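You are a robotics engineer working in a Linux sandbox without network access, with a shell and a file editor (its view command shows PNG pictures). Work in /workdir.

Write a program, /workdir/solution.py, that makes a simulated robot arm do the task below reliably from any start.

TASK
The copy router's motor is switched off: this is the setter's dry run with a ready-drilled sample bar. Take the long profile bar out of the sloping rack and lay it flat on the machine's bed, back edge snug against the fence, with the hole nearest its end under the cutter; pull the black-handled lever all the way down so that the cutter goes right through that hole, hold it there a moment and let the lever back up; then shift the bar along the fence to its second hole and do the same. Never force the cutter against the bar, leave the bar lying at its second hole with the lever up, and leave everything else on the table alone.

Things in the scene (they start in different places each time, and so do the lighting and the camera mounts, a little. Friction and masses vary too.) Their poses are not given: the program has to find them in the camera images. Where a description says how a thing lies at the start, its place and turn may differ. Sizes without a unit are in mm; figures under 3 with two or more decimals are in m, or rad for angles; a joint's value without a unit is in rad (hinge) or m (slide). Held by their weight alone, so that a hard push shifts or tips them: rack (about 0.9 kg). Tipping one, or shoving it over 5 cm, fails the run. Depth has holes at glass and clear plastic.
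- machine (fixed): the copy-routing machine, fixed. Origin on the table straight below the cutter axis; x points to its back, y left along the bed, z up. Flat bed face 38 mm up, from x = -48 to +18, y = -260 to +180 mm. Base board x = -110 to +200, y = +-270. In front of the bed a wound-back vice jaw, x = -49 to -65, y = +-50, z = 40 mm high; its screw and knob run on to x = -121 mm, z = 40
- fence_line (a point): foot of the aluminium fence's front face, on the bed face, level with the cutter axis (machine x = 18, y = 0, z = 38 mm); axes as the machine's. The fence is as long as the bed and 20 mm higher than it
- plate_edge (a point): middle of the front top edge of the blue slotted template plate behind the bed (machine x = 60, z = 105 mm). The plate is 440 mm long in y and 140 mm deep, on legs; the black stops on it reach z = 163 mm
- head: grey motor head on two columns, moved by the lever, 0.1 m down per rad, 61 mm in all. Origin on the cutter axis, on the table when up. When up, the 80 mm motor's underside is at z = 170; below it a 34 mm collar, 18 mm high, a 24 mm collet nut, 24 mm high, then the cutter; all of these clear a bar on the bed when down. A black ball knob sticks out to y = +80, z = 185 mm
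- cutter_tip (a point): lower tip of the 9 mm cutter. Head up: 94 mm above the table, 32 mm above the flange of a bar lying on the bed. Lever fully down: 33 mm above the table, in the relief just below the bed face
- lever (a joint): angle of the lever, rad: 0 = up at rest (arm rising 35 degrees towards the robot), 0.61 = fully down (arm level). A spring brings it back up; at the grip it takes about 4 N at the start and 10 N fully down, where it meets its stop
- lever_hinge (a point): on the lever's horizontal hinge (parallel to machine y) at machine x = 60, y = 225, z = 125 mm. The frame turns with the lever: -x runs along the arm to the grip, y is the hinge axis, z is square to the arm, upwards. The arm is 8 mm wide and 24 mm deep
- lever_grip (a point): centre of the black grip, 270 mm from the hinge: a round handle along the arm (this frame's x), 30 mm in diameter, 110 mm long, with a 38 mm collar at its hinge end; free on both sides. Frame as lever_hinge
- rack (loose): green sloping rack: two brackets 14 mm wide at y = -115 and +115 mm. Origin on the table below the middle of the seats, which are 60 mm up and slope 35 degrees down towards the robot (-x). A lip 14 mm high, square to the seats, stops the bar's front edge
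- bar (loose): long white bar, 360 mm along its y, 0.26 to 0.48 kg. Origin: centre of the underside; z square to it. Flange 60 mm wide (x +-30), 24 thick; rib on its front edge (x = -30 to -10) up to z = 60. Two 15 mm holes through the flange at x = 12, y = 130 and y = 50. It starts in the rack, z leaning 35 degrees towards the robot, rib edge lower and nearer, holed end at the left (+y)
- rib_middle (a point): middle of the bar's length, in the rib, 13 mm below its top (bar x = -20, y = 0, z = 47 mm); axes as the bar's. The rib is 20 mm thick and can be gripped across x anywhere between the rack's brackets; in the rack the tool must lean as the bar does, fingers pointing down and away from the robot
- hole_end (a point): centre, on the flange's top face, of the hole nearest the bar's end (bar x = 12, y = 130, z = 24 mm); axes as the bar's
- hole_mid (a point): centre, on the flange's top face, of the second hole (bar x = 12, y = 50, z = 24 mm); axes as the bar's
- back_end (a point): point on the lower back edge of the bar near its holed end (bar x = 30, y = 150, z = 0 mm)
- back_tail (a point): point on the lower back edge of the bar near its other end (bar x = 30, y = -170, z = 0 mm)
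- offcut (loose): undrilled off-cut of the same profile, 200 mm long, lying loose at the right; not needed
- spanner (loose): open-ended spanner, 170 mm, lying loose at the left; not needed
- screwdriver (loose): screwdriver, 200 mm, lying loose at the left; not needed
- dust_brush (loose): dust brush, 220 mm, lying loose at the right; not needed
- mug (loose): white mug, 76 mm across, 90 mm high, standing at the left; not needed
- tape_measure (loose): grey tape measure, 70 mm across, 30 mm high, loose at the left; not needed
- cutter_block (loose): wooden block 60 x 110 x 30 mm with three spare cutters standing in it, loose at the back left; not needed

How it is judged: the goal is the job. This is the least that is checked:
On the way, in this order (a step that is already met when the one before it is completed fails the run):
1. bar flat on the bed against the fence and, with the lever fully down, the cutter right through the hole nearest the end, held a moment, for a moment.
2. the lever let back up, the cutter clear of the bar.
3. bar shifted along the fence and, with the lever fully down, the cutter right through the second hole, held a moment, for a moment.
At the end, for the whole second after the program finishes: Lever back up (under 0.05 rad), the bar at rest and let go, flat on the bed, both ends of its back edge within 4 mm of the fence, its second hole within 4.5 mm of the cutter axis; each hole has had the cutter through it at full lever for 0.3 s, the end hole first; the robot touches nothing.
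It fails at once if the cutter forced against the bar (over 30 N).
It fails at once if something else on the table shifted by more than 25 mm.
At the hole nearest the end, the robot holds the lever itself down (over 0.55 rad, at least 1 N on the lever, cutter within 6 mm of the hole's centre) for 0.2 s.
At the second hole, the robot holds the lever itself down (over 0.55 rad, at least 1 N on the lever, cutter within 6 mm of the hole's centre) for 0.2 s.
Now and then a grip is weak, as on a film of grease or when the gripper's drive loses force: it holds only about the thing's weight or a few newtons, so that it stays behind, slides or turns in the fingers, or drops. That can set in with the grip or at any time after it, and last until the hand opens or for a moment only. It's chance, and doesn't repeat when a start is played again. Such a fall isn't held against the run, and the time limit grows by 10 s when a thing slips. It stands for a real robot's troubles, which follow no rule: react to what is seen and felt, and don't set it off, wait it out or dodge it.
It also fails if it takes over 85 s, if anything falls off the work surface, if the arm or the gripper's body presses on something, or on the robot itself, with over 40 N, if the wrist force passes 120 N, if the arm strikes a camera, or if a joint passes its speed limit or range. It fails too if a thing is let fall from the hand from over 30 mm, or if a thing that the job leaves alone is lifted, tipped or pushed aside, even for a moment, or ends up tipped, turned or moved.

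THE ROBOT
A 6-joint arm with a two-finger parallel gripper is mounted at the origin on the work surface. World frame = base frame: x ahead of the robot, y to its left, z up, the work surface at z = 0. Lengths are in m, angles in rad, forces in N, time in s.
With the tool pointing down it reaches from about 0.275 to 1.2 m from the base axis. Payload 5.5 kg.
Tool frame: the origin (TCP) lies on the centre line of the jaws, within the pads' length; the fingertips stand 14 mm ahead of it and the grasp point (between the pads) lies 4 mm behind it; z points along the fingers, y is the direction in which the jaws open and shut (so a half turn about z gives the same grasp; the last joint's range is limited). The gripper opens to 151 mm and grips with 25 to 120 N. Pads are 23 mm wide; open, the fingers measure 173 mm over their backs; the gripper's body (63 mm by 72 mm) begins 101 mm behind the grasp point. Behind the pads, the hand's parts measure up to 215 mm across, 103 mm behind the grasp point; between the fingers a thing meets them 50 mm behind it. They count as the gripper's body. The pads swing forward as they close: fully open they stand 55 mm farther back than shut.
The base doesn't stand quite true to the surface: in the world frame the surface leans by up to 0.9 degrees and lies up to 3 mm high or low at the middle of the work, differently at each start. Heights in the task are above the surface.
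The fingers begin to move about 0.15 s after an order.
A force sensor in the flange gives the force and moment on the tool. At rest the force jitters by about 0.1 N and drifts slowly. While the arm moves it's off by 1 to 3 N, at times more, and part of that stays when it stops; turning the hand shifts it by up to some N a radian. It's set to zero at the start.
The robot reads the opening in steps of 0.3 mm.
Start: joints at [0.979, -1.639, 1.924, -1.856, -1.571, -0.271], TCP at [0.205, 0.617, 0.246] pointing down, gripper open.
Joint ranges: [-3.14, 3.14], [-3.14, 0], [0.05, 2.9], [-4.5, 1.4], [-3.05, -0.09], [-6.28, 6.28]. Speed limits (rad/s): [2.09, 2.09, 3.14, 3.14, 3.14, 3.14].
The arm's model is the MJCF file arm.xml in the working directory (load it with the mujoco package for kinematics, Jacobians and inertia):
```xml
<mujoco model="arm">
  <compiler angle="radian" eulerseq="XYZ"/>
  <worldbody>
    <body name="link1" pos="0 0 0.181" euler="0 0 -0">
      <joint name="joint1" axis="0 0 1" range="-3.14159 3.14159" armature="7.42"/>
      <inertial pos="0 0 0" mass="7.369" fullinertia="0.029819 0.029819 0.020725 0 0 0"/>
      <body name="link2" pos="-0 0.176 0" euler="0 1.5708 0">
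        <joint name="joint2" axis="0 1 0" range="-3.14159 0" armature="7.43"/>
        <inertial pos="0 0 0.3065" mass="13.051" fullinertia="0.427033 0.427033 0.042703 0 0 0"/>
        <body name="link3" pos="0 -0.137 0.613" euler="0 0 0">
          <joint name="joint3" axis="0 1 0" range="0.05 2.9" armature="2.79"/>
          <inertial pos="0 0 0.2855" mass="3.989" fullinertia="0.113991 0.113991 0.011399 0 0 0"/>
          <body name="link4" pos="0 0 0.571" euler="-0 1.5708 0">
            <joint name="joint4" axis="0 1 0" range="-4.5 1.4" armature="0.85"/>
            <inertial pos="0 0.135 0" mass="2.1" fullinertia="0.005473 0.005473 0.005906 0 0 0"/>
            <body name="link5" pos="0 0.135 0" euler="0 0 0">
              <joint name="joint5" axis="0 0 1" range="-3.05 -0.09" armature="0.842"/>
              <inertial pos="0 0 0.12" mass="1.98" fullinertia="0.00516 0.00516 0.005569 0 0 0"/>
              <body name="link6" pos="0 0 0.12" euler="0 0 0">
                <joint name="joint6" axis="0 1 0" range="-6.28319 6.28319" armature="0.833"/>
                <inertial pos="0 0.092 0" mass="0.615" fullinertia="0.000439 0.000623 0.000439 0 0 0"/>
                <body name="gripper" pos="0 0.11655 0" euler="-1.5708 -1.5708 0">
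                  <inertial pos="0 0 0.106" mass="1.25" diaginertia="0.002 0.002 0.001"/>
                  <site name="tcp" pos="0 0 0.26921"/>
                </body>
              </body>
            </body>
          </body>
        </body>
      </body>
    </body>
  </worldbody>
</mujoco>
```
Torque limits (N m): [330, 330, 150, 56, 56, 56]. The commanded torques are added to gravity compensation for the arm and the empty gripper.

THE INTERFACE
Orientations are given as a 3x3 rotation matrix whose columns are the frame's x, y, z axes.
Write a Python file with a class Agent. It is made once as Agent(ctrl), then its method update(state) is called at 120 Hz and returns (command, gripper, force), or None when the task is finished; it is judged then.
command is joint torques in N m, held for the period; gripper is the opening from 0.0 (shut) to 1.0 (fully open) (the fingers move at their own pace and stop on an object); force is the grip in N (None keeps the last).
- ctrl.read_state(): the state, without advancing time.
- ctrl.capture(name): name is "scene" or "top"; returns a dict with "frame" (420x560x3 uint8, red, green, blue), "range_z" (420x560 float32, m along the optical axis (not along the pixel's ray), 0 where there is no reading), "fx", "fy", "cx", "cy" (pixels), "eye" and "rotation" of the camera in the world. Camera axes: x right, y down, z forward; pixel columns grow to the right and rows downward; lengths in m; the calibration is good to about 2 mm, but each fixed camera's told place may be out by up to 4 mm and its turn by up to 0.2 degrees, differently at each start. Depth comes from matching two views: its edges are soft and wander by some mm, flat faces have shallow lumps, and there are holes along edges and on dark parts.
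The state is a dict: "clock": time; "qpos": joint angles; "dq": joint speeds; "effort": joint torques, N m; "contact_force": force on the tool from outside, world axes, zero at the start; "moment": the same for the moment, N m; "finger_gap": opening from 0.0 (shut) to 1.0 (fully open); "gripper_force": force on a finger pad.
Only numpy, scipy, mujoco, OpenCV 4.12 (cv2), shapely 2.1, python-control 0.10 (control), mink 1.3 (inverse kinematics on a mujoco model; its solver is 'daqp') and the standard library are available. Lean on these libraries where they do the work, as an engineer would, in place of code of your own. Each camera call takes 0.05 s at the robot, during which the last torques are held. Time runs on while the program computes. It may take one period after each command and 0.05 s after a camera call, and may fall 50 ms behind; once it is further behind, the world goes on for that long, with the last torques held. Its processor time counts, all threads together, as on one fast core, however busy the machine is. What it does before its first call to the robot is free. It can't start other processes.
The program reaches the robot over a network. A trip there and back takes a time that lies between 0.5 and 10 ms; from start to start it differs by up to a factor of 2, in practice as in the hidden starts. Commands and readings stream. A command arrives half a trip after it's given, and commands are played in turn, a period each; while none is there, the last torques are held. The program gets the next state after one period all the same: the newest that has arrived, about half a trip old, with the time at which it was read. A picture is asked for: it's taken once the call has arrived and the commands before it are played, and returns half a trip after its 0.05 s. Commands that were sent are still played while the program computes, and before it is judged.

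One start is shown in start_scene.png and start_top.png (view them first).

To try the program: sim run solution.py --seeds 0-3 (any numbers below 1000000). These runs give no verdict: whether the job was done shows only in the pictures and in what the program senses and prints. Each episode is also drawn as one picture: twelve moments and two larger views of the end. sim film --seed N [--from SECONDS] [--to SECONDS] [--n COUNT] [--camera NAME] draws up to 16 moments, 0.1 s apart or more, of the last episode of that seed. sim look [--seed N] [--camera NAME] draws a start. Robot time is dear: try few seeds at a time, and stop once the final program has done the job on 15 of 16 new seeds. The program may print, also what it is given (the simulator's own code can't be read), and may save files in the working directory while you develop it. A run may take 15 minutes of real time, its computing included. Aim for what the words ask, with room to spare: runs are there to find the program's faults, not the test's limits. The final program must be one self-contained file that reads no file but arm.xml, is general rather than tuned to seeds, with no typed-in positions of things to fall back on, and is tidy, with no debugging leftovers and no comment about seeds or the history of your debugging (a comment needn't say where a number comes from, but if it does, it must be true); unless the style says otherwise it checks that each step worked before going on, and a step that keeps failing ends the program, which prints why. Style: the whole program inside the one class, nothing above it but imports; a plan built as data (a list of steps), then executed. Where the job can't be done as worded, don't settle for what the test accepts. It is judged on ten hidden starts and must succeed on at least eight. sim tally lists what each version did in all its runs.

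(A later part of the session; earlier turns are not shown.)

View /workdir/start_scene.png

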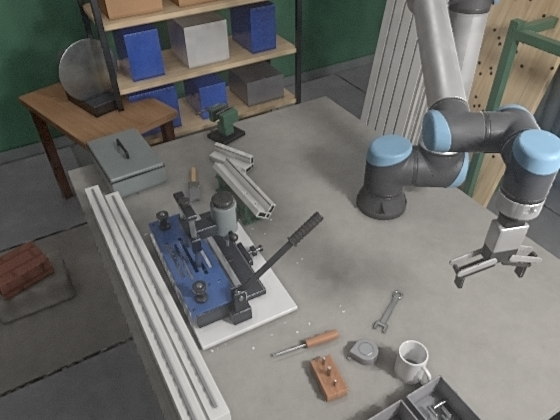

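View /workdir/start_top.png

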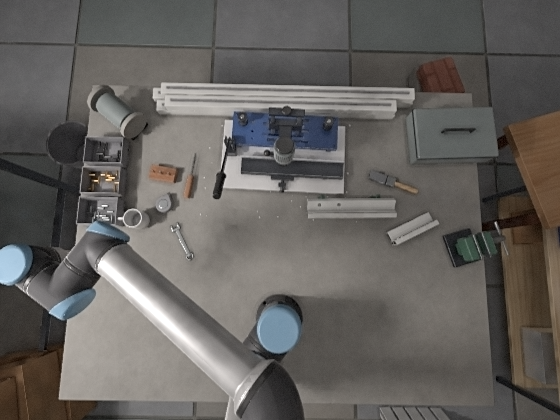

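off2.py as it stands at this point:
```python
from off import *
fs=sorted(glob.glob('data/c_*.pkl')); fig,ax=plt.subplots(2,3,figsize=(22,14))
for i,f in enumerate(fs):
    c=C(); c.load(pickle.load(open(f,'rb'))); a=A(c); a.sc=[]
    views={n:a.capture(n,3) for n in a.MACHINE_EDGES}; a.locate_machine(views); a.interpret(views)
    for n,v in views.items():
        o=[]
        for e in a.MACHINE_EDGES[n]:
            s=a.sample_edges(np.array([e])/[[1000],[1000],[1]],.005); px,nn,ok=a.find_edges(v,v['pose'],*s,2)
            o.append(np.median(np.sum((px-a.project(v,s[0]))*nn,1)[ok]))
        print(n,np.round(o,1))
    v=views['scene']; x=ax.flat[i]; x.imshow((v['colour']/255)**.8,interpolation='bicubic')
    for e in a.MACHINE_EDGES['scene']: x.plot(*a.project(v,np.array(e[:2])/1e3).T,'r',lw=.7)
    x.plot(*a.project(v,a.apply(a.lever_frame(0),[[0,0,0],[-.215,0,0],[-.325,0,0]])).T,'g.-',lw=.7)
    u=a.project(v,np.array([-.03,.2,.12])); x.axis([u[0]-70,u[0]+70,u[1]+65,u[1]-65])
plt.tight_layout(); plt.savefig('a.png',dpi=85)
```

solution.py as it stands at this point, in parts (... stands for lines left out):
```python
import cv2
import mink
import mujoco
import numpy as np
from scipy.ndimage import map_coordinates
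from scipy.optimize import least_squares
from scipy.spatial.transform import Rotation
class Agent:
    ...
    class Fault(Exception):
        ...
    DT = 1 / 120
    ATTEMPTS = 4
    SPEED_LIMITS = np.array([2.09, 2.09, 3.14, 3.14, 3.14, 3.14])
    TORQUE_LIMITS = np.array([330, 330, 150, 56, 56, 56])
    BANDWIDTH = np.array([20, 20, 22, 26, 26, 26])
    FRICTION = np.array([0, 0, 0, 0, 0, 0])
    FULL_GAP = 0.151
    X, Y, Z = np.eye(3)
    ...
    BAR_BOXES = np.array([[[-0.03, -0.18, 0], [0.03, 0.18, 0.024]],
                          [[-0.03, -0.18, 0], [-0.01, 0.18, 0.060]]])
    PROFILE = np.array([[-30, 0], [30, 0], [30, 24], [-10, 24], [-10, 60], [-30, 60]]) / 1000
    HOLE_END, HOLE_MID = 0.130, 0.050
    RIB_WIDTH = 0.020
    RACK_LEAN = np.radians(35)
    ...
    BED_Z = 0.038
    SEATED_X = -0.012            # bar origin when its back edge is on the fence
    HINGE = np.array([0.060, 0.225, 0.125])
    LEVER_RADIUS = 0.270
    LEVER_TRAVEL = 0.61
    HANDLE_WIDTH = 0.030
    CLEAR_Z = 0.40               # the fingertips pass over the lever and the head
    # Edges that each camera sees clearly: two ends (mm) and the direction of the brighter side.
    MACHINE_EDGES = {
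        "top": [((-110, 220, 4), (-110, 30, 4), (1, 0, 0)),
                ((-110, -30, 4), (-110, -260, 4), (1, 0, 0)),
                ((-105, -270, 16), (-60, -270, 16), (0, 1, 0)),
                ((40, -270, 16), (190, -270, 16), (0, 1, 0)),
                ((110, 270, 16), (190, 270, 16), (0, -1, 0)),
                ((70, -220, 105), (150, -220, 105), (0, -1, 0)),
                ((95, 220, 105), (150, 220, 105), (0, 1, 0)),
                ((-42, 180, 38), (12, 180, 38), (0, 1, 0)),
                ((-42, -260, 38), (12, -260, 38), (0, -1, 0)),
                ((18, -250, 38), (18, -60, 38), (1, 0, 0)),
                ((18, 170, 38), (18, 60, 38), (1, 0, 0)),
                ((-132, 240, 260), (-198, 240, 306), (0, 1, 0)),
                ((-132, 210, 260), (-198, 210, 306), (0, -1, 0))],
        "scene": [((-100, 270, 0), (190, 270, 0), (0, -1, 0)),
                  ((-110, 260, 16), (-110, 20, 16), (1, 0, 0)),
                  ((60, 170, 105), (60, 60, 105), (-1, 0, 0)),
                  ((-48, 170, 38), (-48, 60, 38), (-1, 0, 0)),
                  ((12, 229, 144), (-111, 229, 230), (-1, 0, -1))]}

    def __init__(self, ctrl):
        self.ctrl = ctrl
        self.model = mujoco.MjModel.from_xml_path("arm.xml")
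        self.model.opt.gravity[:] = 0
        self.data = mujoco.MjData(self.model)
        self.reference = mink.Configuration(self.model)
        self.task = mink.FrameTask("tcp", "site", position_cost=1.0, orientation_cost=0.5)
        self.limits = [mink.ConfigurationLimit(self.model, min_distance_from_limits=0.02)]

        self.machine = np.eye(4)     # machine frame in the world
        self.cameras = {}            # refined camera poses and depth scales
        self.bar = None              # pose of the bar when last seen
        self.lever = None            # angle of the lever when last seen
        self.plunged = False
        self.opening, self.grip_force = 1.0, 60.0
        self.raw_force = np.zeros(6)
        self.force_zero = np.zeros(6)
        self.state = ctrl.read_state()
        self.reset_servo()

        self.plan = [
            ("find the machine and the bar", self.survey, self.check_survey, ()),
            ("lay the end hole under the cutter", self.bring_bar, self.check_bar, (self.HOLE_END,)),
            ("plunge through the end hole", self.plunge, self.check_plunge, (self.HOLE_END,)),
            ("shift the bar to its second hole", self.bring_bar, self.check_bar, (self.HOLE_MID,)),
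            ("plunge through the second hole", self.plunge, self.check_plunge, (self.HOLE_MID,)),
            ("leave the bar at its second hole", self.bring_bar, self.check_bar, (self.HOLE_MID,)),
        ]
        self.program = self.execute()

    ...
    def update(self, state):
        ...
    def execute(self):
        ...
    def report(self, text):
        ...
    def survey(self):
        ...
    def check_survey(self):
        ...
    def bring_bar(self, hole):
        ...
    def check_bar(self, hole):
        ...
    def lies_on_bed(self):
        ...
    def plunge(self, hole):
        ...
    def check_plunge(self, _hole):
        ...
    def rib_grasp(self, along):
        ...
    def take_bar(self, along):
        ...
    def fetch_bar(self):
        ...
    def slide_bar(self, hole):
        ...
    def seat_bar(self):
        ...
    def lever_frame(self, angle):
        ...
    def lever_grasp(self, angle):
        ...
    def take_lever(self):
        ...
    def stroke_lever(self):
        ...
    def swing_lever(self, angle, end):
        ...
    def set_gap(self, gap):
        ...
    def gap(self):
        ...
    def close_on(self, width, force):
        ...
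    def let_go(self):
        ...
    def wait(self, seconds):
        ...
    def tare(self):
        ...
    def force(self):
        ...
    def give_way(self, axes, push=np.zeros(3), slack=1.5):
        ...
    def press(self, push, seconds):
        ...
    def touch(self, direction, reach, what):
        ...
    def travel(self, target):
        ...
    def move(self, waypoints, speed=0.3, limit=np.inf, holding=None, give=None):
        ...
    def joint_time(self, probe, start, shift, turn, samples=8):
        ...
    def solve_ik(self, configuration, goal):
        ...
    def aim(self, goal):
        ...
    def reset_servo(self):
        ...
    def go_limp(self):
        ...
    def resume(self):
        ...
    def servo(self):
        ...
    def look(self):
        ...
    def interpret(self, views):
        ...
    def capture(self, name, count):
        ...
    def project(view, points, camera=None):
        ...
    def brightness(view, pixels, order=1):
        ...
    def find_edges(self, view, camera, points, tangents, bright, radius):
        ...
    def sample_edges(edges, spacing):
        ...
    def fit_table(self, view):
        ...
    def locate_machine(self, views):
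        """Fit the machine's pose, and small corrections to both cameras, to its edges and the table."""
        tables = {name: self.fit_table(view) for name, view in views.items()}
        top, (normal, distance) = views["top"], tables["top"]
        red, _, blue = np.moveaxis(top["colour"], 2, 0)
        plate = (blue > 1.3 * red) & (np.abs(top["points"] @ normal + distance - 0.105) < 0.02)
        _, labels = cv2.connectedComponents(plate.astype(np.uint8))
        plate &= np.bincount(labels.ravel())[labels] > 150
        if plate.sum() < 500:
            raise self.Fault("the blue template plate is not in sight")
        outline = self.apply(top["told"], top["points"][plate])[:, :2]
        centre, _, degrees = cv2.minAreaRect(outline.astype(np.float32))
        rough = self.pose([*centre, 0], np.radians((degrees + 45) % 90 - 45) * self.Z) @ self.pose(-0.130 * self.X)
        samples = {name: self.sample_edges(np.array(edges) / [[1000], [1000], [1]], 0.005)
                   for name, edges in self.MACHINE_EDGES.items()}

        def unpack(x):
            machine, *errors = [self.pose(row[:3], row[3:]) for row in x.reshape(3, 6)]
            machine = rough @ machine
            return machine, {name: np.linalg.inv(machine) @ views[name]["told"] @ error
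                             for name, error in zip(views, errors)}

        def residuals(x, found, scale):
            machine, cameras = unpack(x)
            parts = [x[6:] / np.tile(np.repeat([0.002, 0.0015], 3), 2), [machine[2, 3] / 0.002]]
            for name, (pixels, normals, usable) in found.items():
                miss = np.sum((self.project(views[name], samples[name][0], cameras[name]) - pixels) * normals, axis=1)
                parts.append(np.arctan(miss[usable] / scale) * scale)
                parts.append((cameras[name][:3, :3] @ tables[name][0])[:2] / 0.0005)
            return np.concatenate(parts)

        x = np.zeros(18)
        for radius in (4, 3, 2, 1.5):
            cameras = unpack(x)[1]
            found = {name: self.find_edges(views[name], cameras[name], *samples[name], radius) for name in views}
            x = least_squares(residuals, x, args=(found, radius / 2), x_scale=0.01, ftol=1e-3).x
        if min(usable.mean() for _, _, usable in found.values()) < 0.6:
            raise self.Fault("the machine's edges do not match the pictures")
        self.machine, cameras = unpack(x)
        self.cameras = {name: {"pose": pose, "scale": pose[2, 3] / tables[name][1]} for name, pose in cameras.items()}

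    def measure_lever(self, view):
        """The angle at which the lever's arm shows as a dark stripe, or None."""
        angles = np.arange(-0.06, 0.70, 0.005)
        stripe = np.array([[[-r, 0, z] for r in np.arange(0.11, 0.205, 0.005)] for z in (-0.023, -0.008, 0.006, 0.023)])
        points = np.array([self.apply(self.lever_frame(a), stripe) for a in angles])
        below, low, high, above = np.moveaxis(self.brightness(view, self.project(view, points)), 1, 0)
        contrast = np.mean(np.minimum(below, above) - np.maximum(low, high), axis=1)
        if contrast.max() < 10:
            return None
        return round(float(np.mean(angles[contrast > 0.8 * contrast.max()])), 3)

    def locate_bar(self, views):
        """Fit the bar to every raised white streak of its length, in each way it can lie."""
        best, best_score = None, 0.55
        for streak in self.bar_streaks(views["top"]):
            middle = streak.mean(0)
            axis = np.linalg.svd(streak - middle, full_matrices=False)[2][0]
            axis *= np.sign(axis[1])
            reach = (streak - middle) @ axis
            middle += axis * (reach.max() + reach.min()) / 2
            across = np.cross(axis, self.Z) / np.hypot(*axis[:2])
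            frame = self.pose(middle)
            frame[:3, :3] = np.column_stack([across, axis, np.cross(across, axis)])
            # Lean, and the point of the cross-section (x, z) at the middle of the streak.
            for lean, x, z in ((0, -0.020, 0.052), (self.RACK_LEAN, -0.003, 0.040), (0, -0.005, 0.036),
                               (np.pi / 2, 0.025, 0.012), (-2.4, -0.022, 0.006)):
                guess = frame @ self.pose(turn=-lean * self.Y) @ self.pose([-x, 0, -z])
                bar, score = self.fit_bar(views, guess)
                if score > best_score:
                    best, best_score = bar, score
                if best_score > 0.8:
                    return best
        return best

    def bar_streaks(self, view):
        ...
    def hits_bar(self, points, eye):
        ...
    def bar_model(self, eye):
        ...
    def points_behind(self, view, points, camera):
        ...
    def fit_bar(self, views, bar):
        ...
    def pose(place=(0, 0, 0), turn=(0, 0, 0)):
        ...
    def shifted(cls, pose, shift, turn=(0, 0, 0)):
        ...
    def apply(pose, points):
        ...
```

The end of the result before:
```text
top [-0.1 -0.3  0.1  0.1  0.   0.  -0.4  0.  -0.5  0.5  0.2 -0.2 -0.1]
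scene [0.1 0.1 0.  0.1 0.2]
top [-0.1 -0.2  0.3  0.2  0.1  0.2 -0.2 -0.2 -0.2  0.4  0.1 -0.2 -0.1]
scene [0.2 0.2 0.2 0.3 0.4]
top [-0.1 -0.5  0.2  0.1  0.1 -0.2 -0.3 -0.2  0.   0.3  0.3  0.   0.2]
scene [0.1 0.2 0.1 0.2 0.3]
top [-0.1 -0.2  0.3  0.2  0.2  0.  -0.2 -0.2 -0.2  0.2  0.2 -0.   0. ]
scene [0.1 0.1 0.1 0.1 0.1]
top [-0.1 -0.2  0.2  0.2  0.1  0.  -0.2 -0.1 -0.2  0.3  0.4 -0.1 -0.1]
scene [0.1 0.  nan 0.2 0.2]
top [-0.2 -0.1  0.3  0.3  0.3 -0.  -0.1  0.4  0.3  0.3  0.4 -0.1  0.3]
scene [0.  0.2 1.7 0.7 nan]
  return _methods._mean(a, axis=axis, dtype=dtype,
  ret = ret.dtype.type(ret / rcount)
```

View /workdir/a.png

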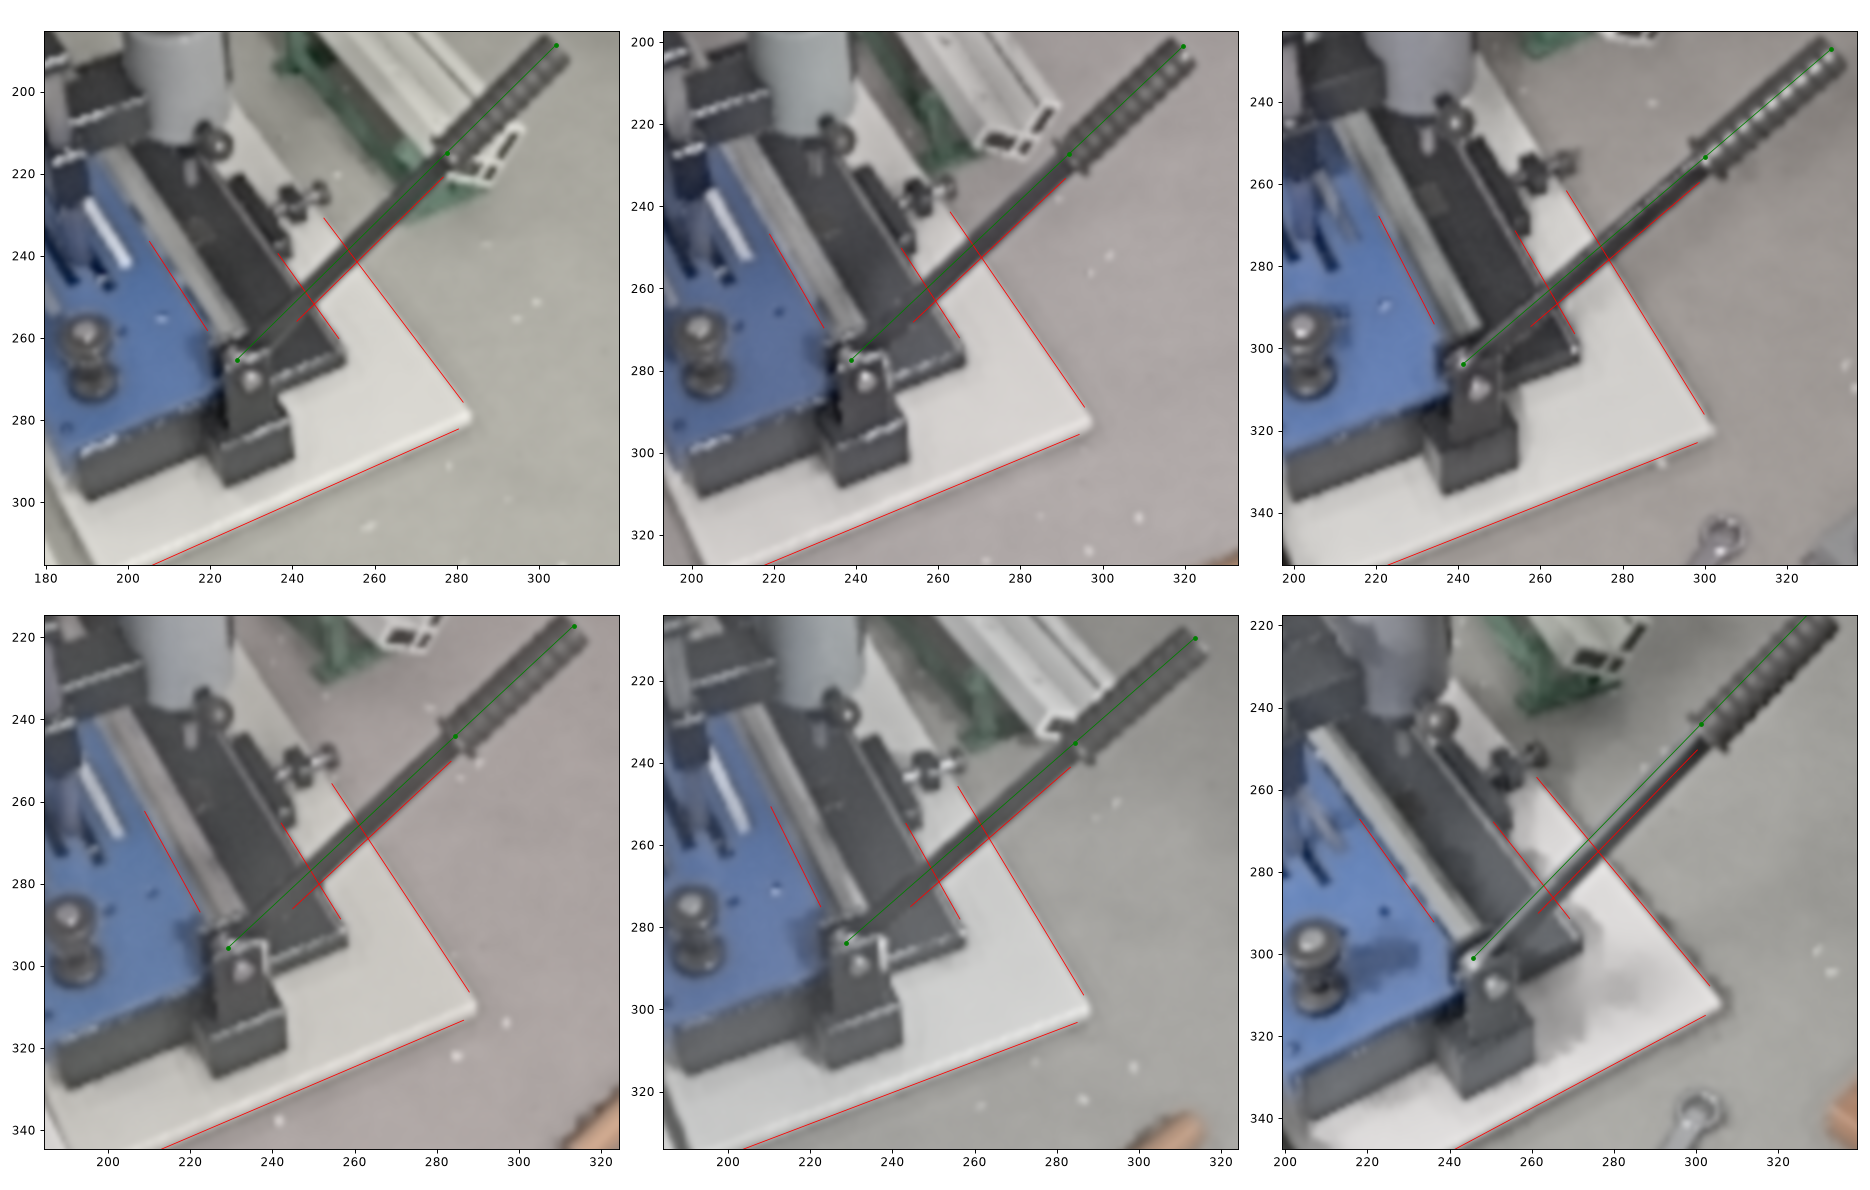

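```bash
cd /workdir; python - <<'E'
s=open('solution.py').read()
a=s.index('        "top": [((-110, 220'); b=s.index("    def __init__")
s=s[:a]+'''        "top": [((-48, 170, 16), (-48, 65, 16), (-1, 0, 0)),
                ((-48, -65, 16), (-48, -250, 16), (-1, 0, 0)),
                ((18, 170, 38), (18, 60, 38), (1, 0, 0)),
                ((18, -60, 38), (18, -250, 38), (1, 0, 0)),
                ((-42, 180, 38), (12, 180, 38), (0, 1, 0)),
                ((-42, -260, 38), (12, -260, 38), (0, -1, 0)),
                ((110, 270, 16), (190, 270, 16), (0, -1, 0)),
                ((110, -270, 16), (190, -270, 16), (0, 1, 0)),
                ((95, 220, 105), (150, 220, 105), (0, 1, 0)),
                ((95, -220, 105), (150, -220, 105), (0, -1, 0))],
        "scene": [((-110, 260, 16), (-110, 20, 16), (1, 0, 0)),
                  ((-48, 170, 38), (-48, 60, 38), (-1, 0, 0)),
                  ((-44, 180, 16), (0, 180, 16), (0, 1, 0)),
                  ((-10, 229, 159), (-111, 229, 230), (-1, 0, -1))]}

'''+s[b:]
s=s.replace('''        samples = {name: self.sample_edges(np.array(edges) / [[1000], [1000], [1]], 0.005)
                   for name, edges in self.MACHINE_EDGES.items()}
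''','''        samples = {}
        for name, edges in self.MACHINE_EDGES.items():
            eye = (np.linalg.inv(rough) @ views[name]["told"])[:3, 3]
            samples[name] = self.sample_edges([*np.array(edges) / [[1000], [1000], [1]], *self.handle_edges(eye)], 0.005)
''')
a=s.index("    def measure_lever"); b=s.index("    def locate_bar")
s=s[:a]+'''    def handle_edges(self, eye):
        """Both sides of the raised lever's handle as an eye sees them."""
        inner, outer = self.apply(self.lever_frame(0.0), [[-0.23, 0, 0], [-0.32, 0, 0]])
        side = np.cross(outer - inner, eye - inner)
        side /= np.linalg.norm(side)
        return [(inner + s * self.HANDLE_WIDTH / 2, outer + s * self.HANDLE_WIDTH / 2, s) for s in (side, -side)]

    def measure_lever(self, view):
        """The angle at which the lower edge of the lever's dark arm shows, or None."""
        angles = np.arange(-0.06, 0.70, 0.005)
        lines = np.array([[[-r, 0.004, z] for r in np.arange(0.12, 0.205, 0.004)] for z in (-0.016, -0.008)])
        points = np.array([self.apply(self.lever_frame(a), lines) for a in angles])
        below, inside = np.moveaxis(self.brightness(view, self.project(view, points)), 1, 0)
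        contrast = np.median(below - inside, axis=1)
        return round(float(angles[contrast.argmax()]), 3) if contrast.max() > 12 else None

'''+s[b:]
open('solution.py','w').write(s)
E
python off2.py 2>/dev/null; python off.py
cat > hook.py <<'E'

import pickle,time
Base=Agent
class Agent(Base):
    def __init__(s,c):
        s.log=[]; s.shots=[]; s.tag=None; s.notes=[]
        class P:
            def read_state(_): return c.read_state()
            def capture(_,n):
                x=c.capture(n); s.shots.append((s.state['clock'],n,x)); return x
        super().__init__(P())
    def interpret(s,v):
        super().interpret(v)
        if s.bar is not None: print('   bar',(s.bar[:3,3]*1e3).round(1),np.degrees(Rotation.from_matrix(s.bar[:3,:3]).as_euler('yxz')).round(2),'lever',s.lever)
    def update(s,st):
        try: r=super().update(st)
        except Exception:
            import traceback; traceback.print_exc(); r=None
        g=s.program; nm=[]
        while g is not None and hasattr(g,'gi_code'): nm.append(g.gi_code.co_name); g=g.gi_yieldfrom
        if r is not None: s.log.append(dict(st,ref=s.reference.q.copy(),tau=r[0],F=s.force(),goal=s.goal.copy(),nm='/'.join(nm[2:]),op=s.opening))
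        if r is None or st['clock']>83:
            pickle.dump(dict(log=s.log,shots=s.shots,M=s.machine),open('data/r_%.5f.pkl'%s.shots[0][2]['eye'][0],'wb')); return None
        return r
E
cat solution.py hook.py > dev.py; sim run dev.py --seeds 0; ls pics
```

```text
top [ 0.3  0.4  0.3  0.6  0.  -0.4  0.   0.  -0.3 -0.1]
scene [ 0.1  0.1 -0.3 -0.3]
top [ 0.3  0.4  0.2  0.6 -0.2 -0.2  0.1  0.2 -0.1  0.1]
scene [ 0.1  0.4 -0.3 -0.2]
top [ 0.8  0.7  0.3  0.4 -0.2  0.   0.   0.2 -0.2 -0.2]
scene [ 0.1  0.3 -0.2 -0.2]
top [ 0.3  0.5  0.3  0.5 -0.2 -0.3  0.2  0.2 -0.2 -0.1]
scene [ 0.1  0.2 -0.2 -0.2]
top [ 0.1  0.5  0.4  0.4 -0.1 -0.2  0.   0.3 -0.2  0. ]
scene [ 0.   0.3 -0.1 -0.3]
top [ 1.   0.9  0.5  0.4  0.4  0.3  0.2  0.4  0.  -0.2]
scene [ 0.1  0.7 -0.1 -0.3]
[644.3 -89.9  -0.7] [-0.9   0.13  0.56] [np.float64(1.003), np.float64(1.0018)] -0.005 [0.36, 0.93] 0.06 0.03
   bar [-215.5 -102.1   57.7] [-36.81  -0.39   0.25]
[627.1 -26.   -0.6] [-0.2   0.72 -2.85] [np.float64(1.0044), np.float64(0.9984)] -0.005 [0.41, 0.91] 0.06 0.03
   bar [-167.5 -167.    56.8] [-35.67  -0.31  -2.42]
[647.3  62.   -2.2] [ 0.1   0.68 -1.68] [np.float64(0.9962), np.float64(1.0055)] -0.005 [0.41, 0.88] 0.05 0.03
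   bar [-181.5 -255.8   55.9] [-37.62  -0.14  10.08]
[648.   38.6  -0.9] [ 0.55 -0.16 -3.03] [np.float64(0.9999), np.float64(1.0039)] -0.005 [0.38, 0.93] 0.07 0.03
   bar [-187.6 -236.    56.8] [-35.68  -0.25   8.38]
[638.5   3.3   1.3] [ 0.11  0.55 -3.4 ] [np.float64(1.0061), np.float64(1.0027)] -0.005 [0.45, 0.92] 0.05 0.03
   bar [-175.2 -137.    57.6] [-35.1   -0.38   5.97]
[640.8  82.   -2. ] [0.7  0.13 3.09] [np.float64(1.0024), np.float64(0.9968)] -0.005 [0.47, 0.9] 0.06 0.03
   bar [-207.4 -210.1   56.4] [-35.62  -0.11  -6.67]
seed 0: ran (22.55 s, 0.18 s of it while the program computed)
  peaks (forces smoothed over 0.04 s; joint_speed as a share of its limit): {'wrist_N': 98.65, 'joint_speed': 0.64}
  printed:
       bar [-175.2 -136.8   57.7] [-35.2   -0.33   5.98] lever -0.005
    [  0.6 s] done: find the machine and the bar
    [  0.6 s] a pose is out of the arm's reach
       bar [-175.1 -136.9   57.7] [-35.17  -0.4    5.91] lever -0.005
    [  3.1 s] lay the end hole under the cutter: the bar is not flat on the bed
    [ 13.3 s] the bar met something on the way to the bed
       bar [ -83.9 -133.    58.6] [-92.91   4.76   5.67] lever -0.005
    [ 17.6 s] lay the end hole under the cutter: the bar is not flat on the bed
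    [ 17.6 s] the bar lies with its rib out of reach
       bar [ -83.9 -133.    58.4] [-92.93   4.77   5.68] lever -0.01
    [ 19.4 s] lay the end hole under the cutter: the bar is not flat on the bed
    [ 19.4 s] the bar lies with its rib out of reach
       bar [ -84.  -133.    58.4] [-92.9    4.79   5.67] lever -0.01
    [ 21.1 s] lay the end hole under the cutter: the bar is not flat on the bed
    [ 21.1 s] giving up, could not lay the end hole under the cutter: the bar is not flat on the bed
seed 0 drawn, picture: /workdir/pics/film_7_0.png
1 run
film_7_0.png
```

```bash
cd /workdir; cat > pl.py <<'E'
import pickle,sys,glob,os,numpy as np,mujoco
import matplotlib; matplotlib.use('Agg'); import matplotlib.pyplot as plt
f=sys.argv[1] if len(sys.argv)>1 and sys.argv[1]!='-' else max(glob.glob('data/r_*'),key=os.path.getmtime)
D=pickle.load(open(f,'rb')); L=D['log']; M=D['M']
if len(sys.argv)>2: L=[l for l in L if float(sys.argv[2])<l['clock']<float(sys.argv[3])]
g=lambda k:np.array([l[k] for l in L]); t=g('clock')
m=mujoco.MjModel.from_xml_path('arm.xml'); d=mujoco.MjData(m)
def fk(q): d.qpos[:]=q; mujoco.mj_kinematics(m,d); return (d.site_xpos[0]-M[:3,3])@M[:3,:3]
P=np.array([fk(q) for q in g('qpos')]); R=np.array([fk(q) for q in g('ref')])
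fig,ax=plt.subplots(8,1,figsize=(22,18),sharex=True)
for a,(n,y) in zip(ax,[('pos',P),('err mm',np.clip((R-P)*1e3,-6,6)),('F',np.clip(g('F'),-25,25)),('rawF',np.clip(g('contact_force'),-25,25)),('Mom',np.clip(g('moment'),-4,4)),('gap,gf',np.c_[g('finger_gap')*151,g('gripper_force'),g('op')*151]),('tau',g('tau')),('q',g('qpos'))]):
    a.plot(t,y,lw=.8); a.set_ylabel(n); a.grid()
for i in range(1,len(L)):
    if L[i]['nm']!=L[i-1]['nm']:
        for a in ax:a.axvline(t[i],c='k',lw=.3)
        ax[0].text(t[i],P.min(),'/'.join(L[i]['nm'].split('/')[-2:]),rotation=90,fontsize=8)
plt.tight_layout(); plt.savefig('a.png',dpi=88)
E
python pl.py - 0 17
```

View /workdir/a.png

View /workdir/pics/film_7_0.png

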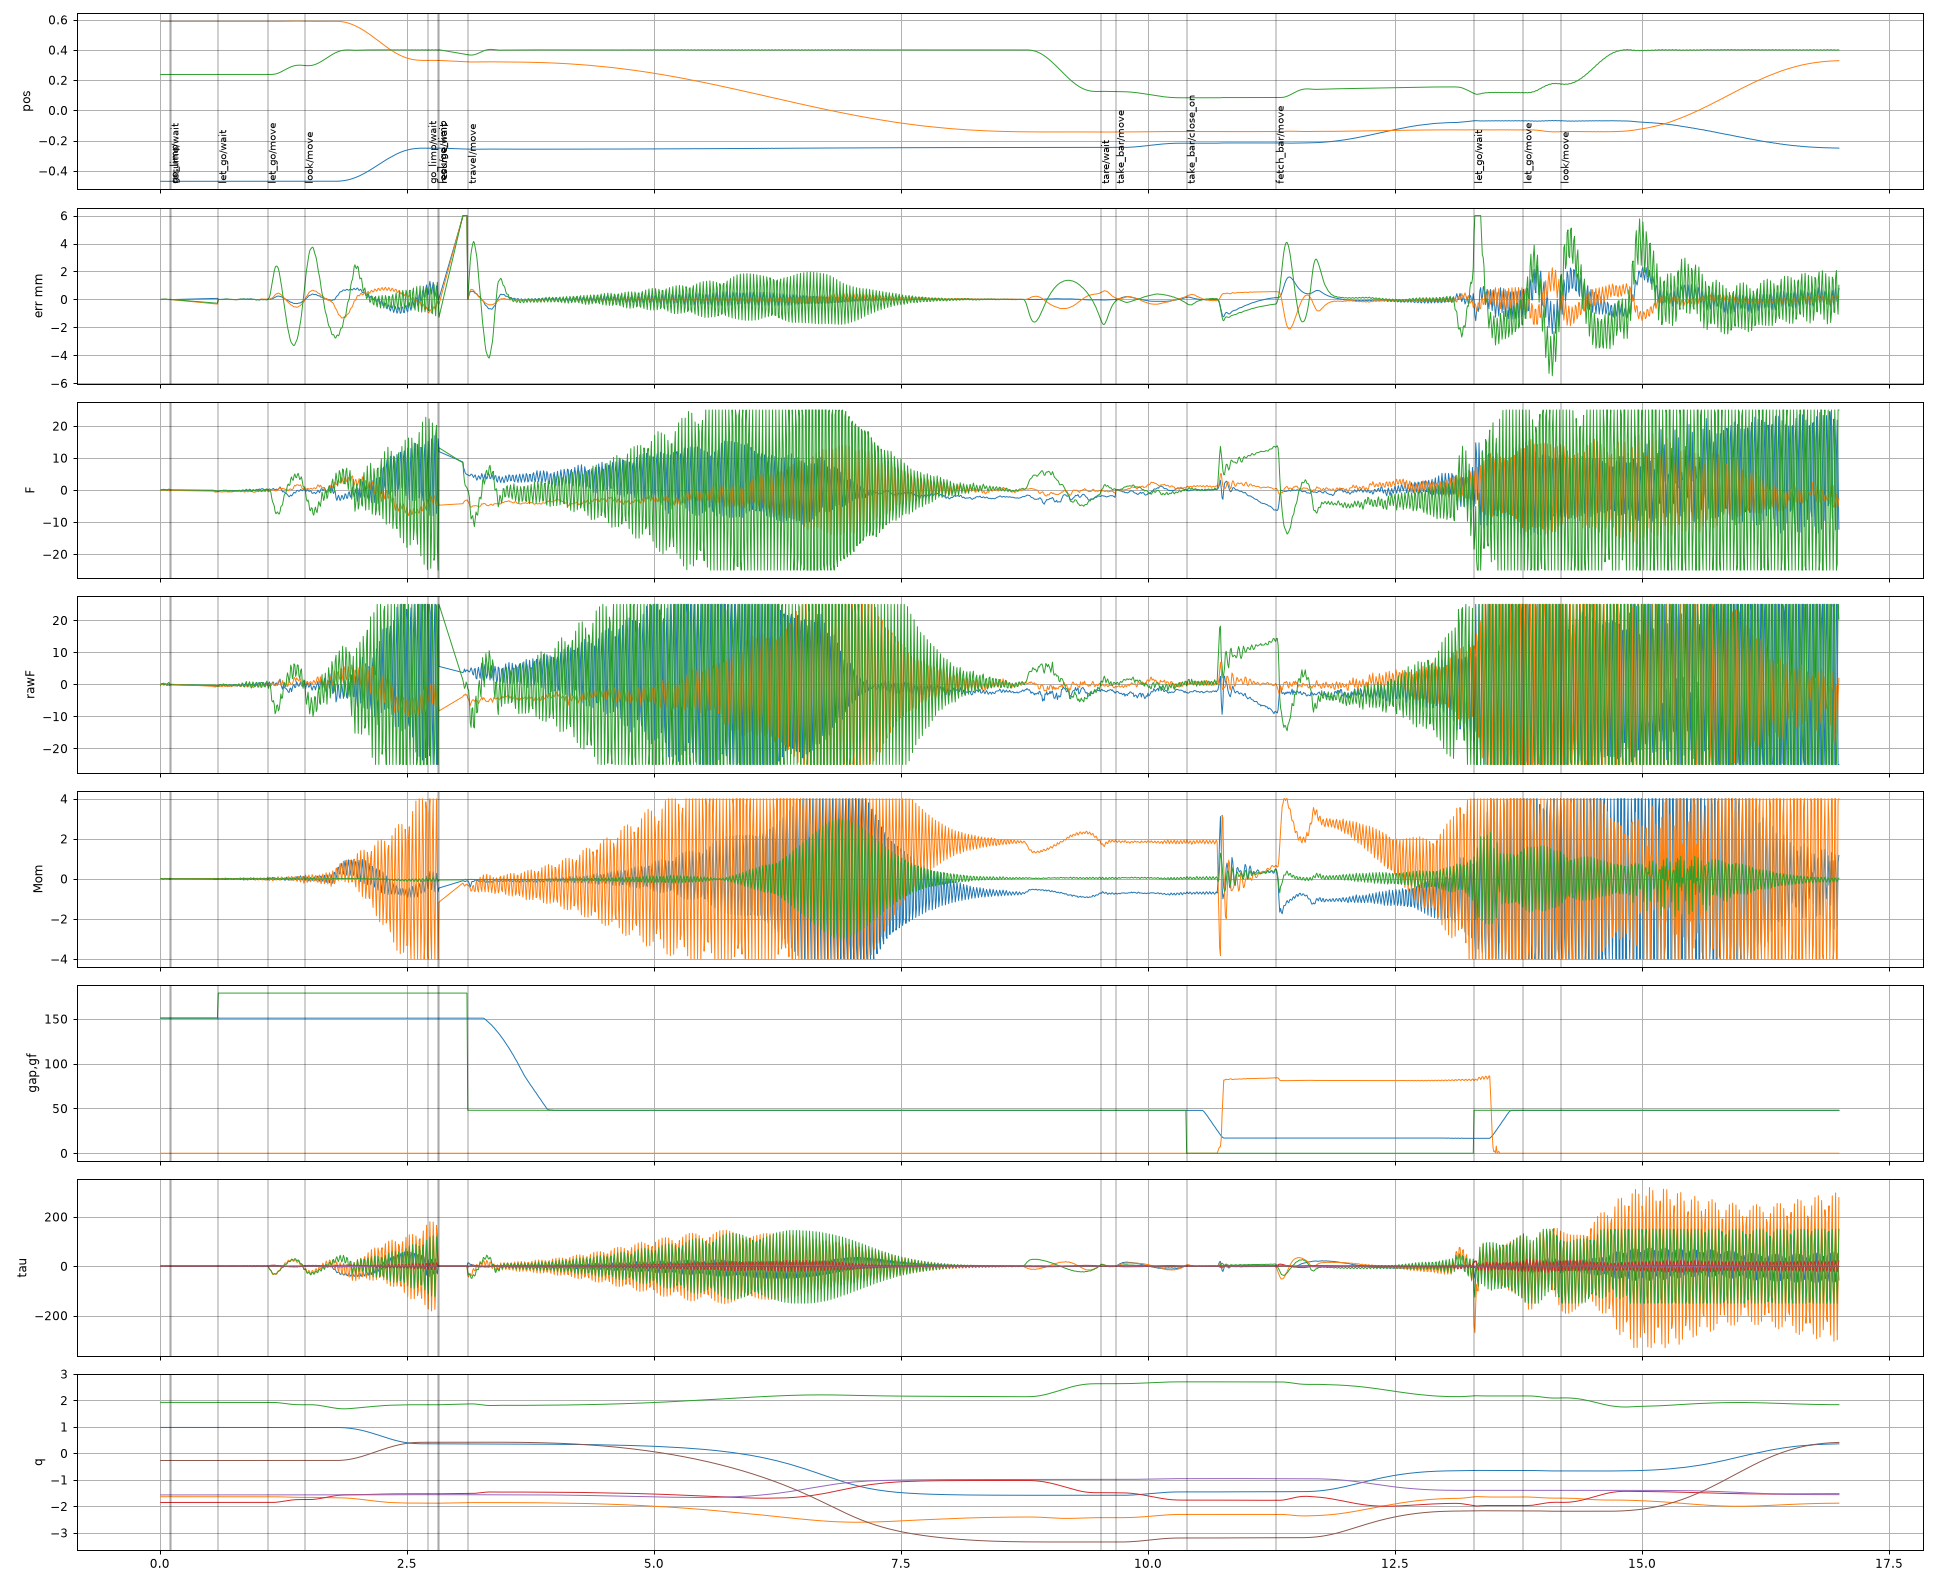

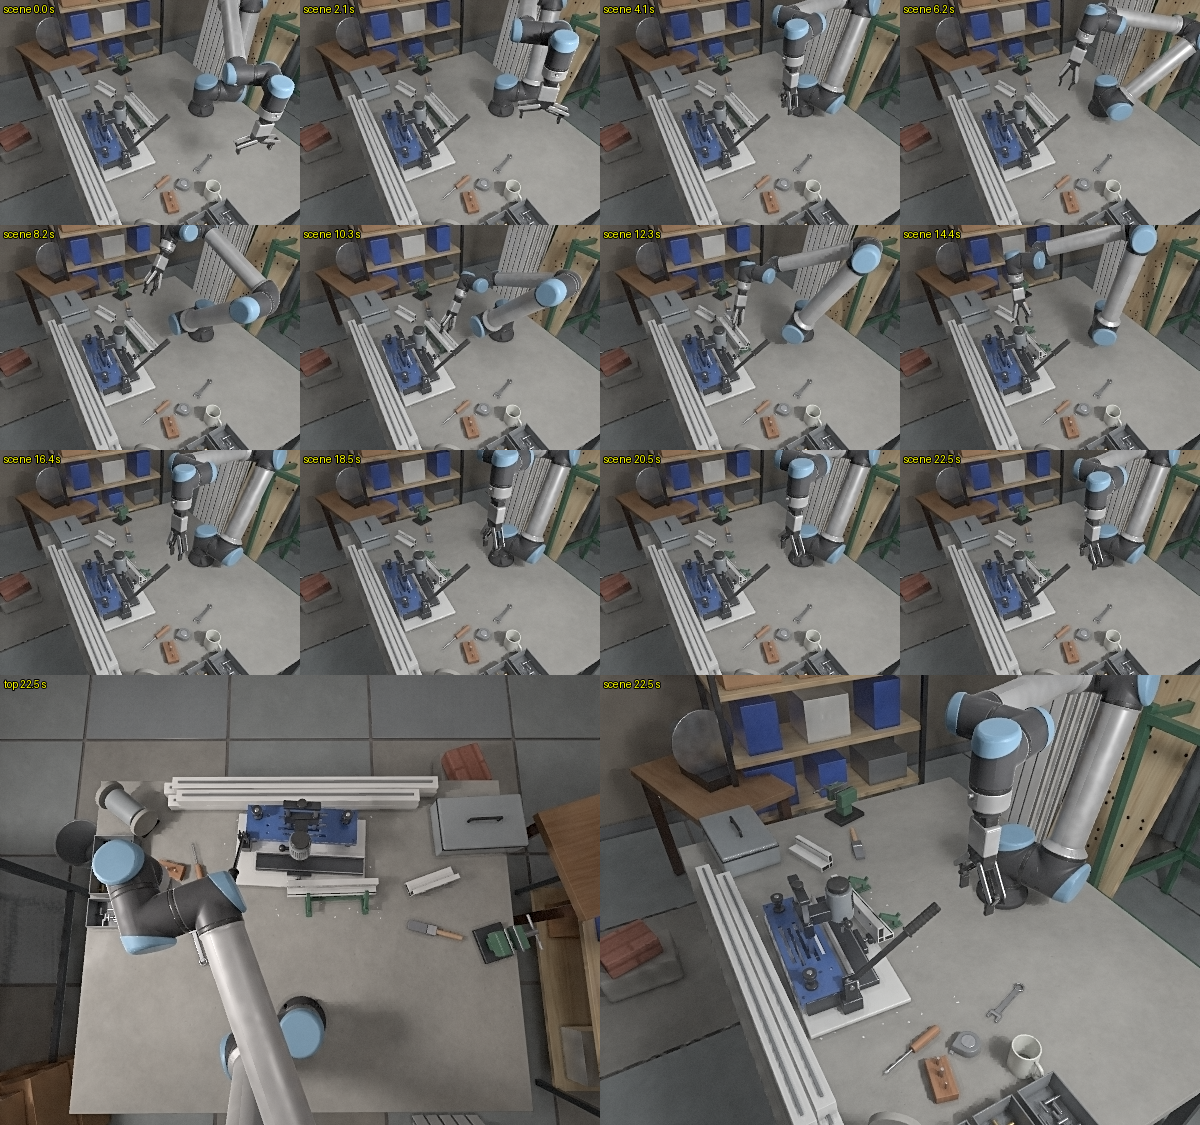

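```bash
cd /workdir; cat > idn.py <<'E'
import pickle,sys,glob,os,numpy as np,mujoco
np.set_printoptions(suppress=True,linewidth=170,precision=2)
f=max(glob.glob('data/r_*'),key=os.path.getmtime); L=pickle.load(open(f,'rb'))['log']
m=mujoco.MjModel.from_xml_path('arm.xml'); m.opt.gravity[:]=0; d=mujoco.MjData(m)
for a,b in((4,5),(5.5,6.5),(12.3,13.1),(15.5,16.5)):
    l=[x for x in L if a<x['clock']<b]; g=lambda k:np.array([x[k] for x in l]); t=g('clock'); n=len(t)
    w=np.hanning(n)[:,None]; F=lambda y:np.fft.rfft((y-np.polynomial.polynomial.polyval(t-a,np.polynomial.polynomial.polyfit(t-a,y,3)).T)*w,4096,axis=0)
    fr=np.fft.rfftfreq(4096,1/120); T=F(g('tau')); k=np.argmax(abs(T[:,1])*(fr>5)); om=2*np.pi*fr[k]
    d.qpos[:]=l[n//2]['qpos']; mujoco.mj_forward(m,d); M=np.zeros((6,6)); 
    for i in range(6): e=np.eye(6)[i].copy(); o=np.zeros(6); mujoco.mj_mulM(m,d,o,e); M[i]=o
    Q=F(g('qpos'))[k]; V=F(g('dq'))[k]; E=F(g('effort'))[k]; T=T[k]
    p=lambda n,z:print('  ',n,abs(z),np.degrees(np.angle(z)).round())
    print(fr[k],np.diff(t).min(),np.diff(t).max(),np.diag(M)); p('T',T/n*4); p('dq/q',V/(1j*om*Q)); p('eff/tau',E/T); p('M qdd/eff',M@(-om**2*Q)/E); p('qdd/eff',E/(-om**2*Q))
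E
python idn.py
```

```text
28.828125 0.008299999999999308 0.008399999999999963 [ 9.57 13.68  5.8   0.99  0.92  0.83]
   T [13.81 68.02 45.83  5.28  0.4   0.02] [ 159.   -6.    4.   10.  117. -106.]
   dq/q [ 1.75  1.8   2.61  1.98  2.36 12.11] [176. 165. 129. 121. 174. 142.]
   eff/tau [0.65 0.68 0.75 0.8  0.71 0.86] [124. 135. 153. 165. 146. 170.]
   M qdd/eff [4.92 4.18 2.78 2.64 3.54 0.72] [-28. -29. -23. -24. -47. -32.]
   qdd/eff [2.97 3.66 2.63 0.72 0.45 2.05] [38. 34. 12. 11. 55. 45.]
29.560546875 0.008299999999999308 0.008399999999999963 [ 9.36 12.37  5.87  0.99  0.92  0.83]
   T [ 33.84 142.05 137.71  20.28   0.85   0.01] [ -76.  115.  129.  131. -109.   16.]
   dq/q [1.38 1.43 2.14 1.89 1.57 3.21] [175. 169. 143. 135. 179.  98.]
   eff/tau [0.76 0.75 0.76 0.81 0.79 0.72] [ 118.  125.  146.  157.  129. -142.]
   M qdd/eff [5.35 4.9  3.36 3.07 4.36 3.16] [-24. -25. -24. -30. -42. -57.]
   qdd/eff [2.55 2.87 2.02 0.62 0.3  0.45] [30. 30. 19. 22. 45. 54.]
29.296875 0.00829999999999842 0.00840000000000174 [ 9.58 11.96  5.93  0.98  0.92  0.83]
   T [ 1.21  9.21 13.22  2.43  0.39  0.02] [ 168.   90.  103.  103.  -93. -148.]
   dq/q [1.05 1.62 2.45 2.23 2.42 5.5 ] [177. 173. 147. 149. 168. 107.]
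   eff/tau [1.07 0.67 0.73 0.74 0.68 1.48] [115. 127. 145. 153. 145. 106.]
   M qdd/eff [4.94 4.53 3.   2.85 2.8  0.46] [ -8. -30. -26. -35. -43.  60.]
   qdd/eff [2.44 3.1  2.22 0.61 0.49 1.45] [ 17.  37.  23.  34.  48. -61.]
28.88671875 0.00829999999999842 0.00840000000000174 [ 9.44 13.34  5.81  0.99  0.92  0.83]
   T [ 52.62 245.34 163.18  20.67   3.08   0.03] [-113.   79.   89.   93. -118.   86.]
   dq/q [ 1.71  1.75  2.66  1.99  3.53 14.09] [174. 164. 138. 119. 148. 143.]
   eff/tau [0.68 0.7  0.69 0.81 0.69 0.64] [125. 134. 151. 165. 159. 175.]
   M qdd/eff [4.78 4.22 3.19 2.59 2.52 1.68] [-27. -28. -27. -26. -44. -75.]
   qdd/eff [3.03 3.56 2.32 0.72 0.83 2.74] [36. 32. 19. 12. 48. 42.]
```

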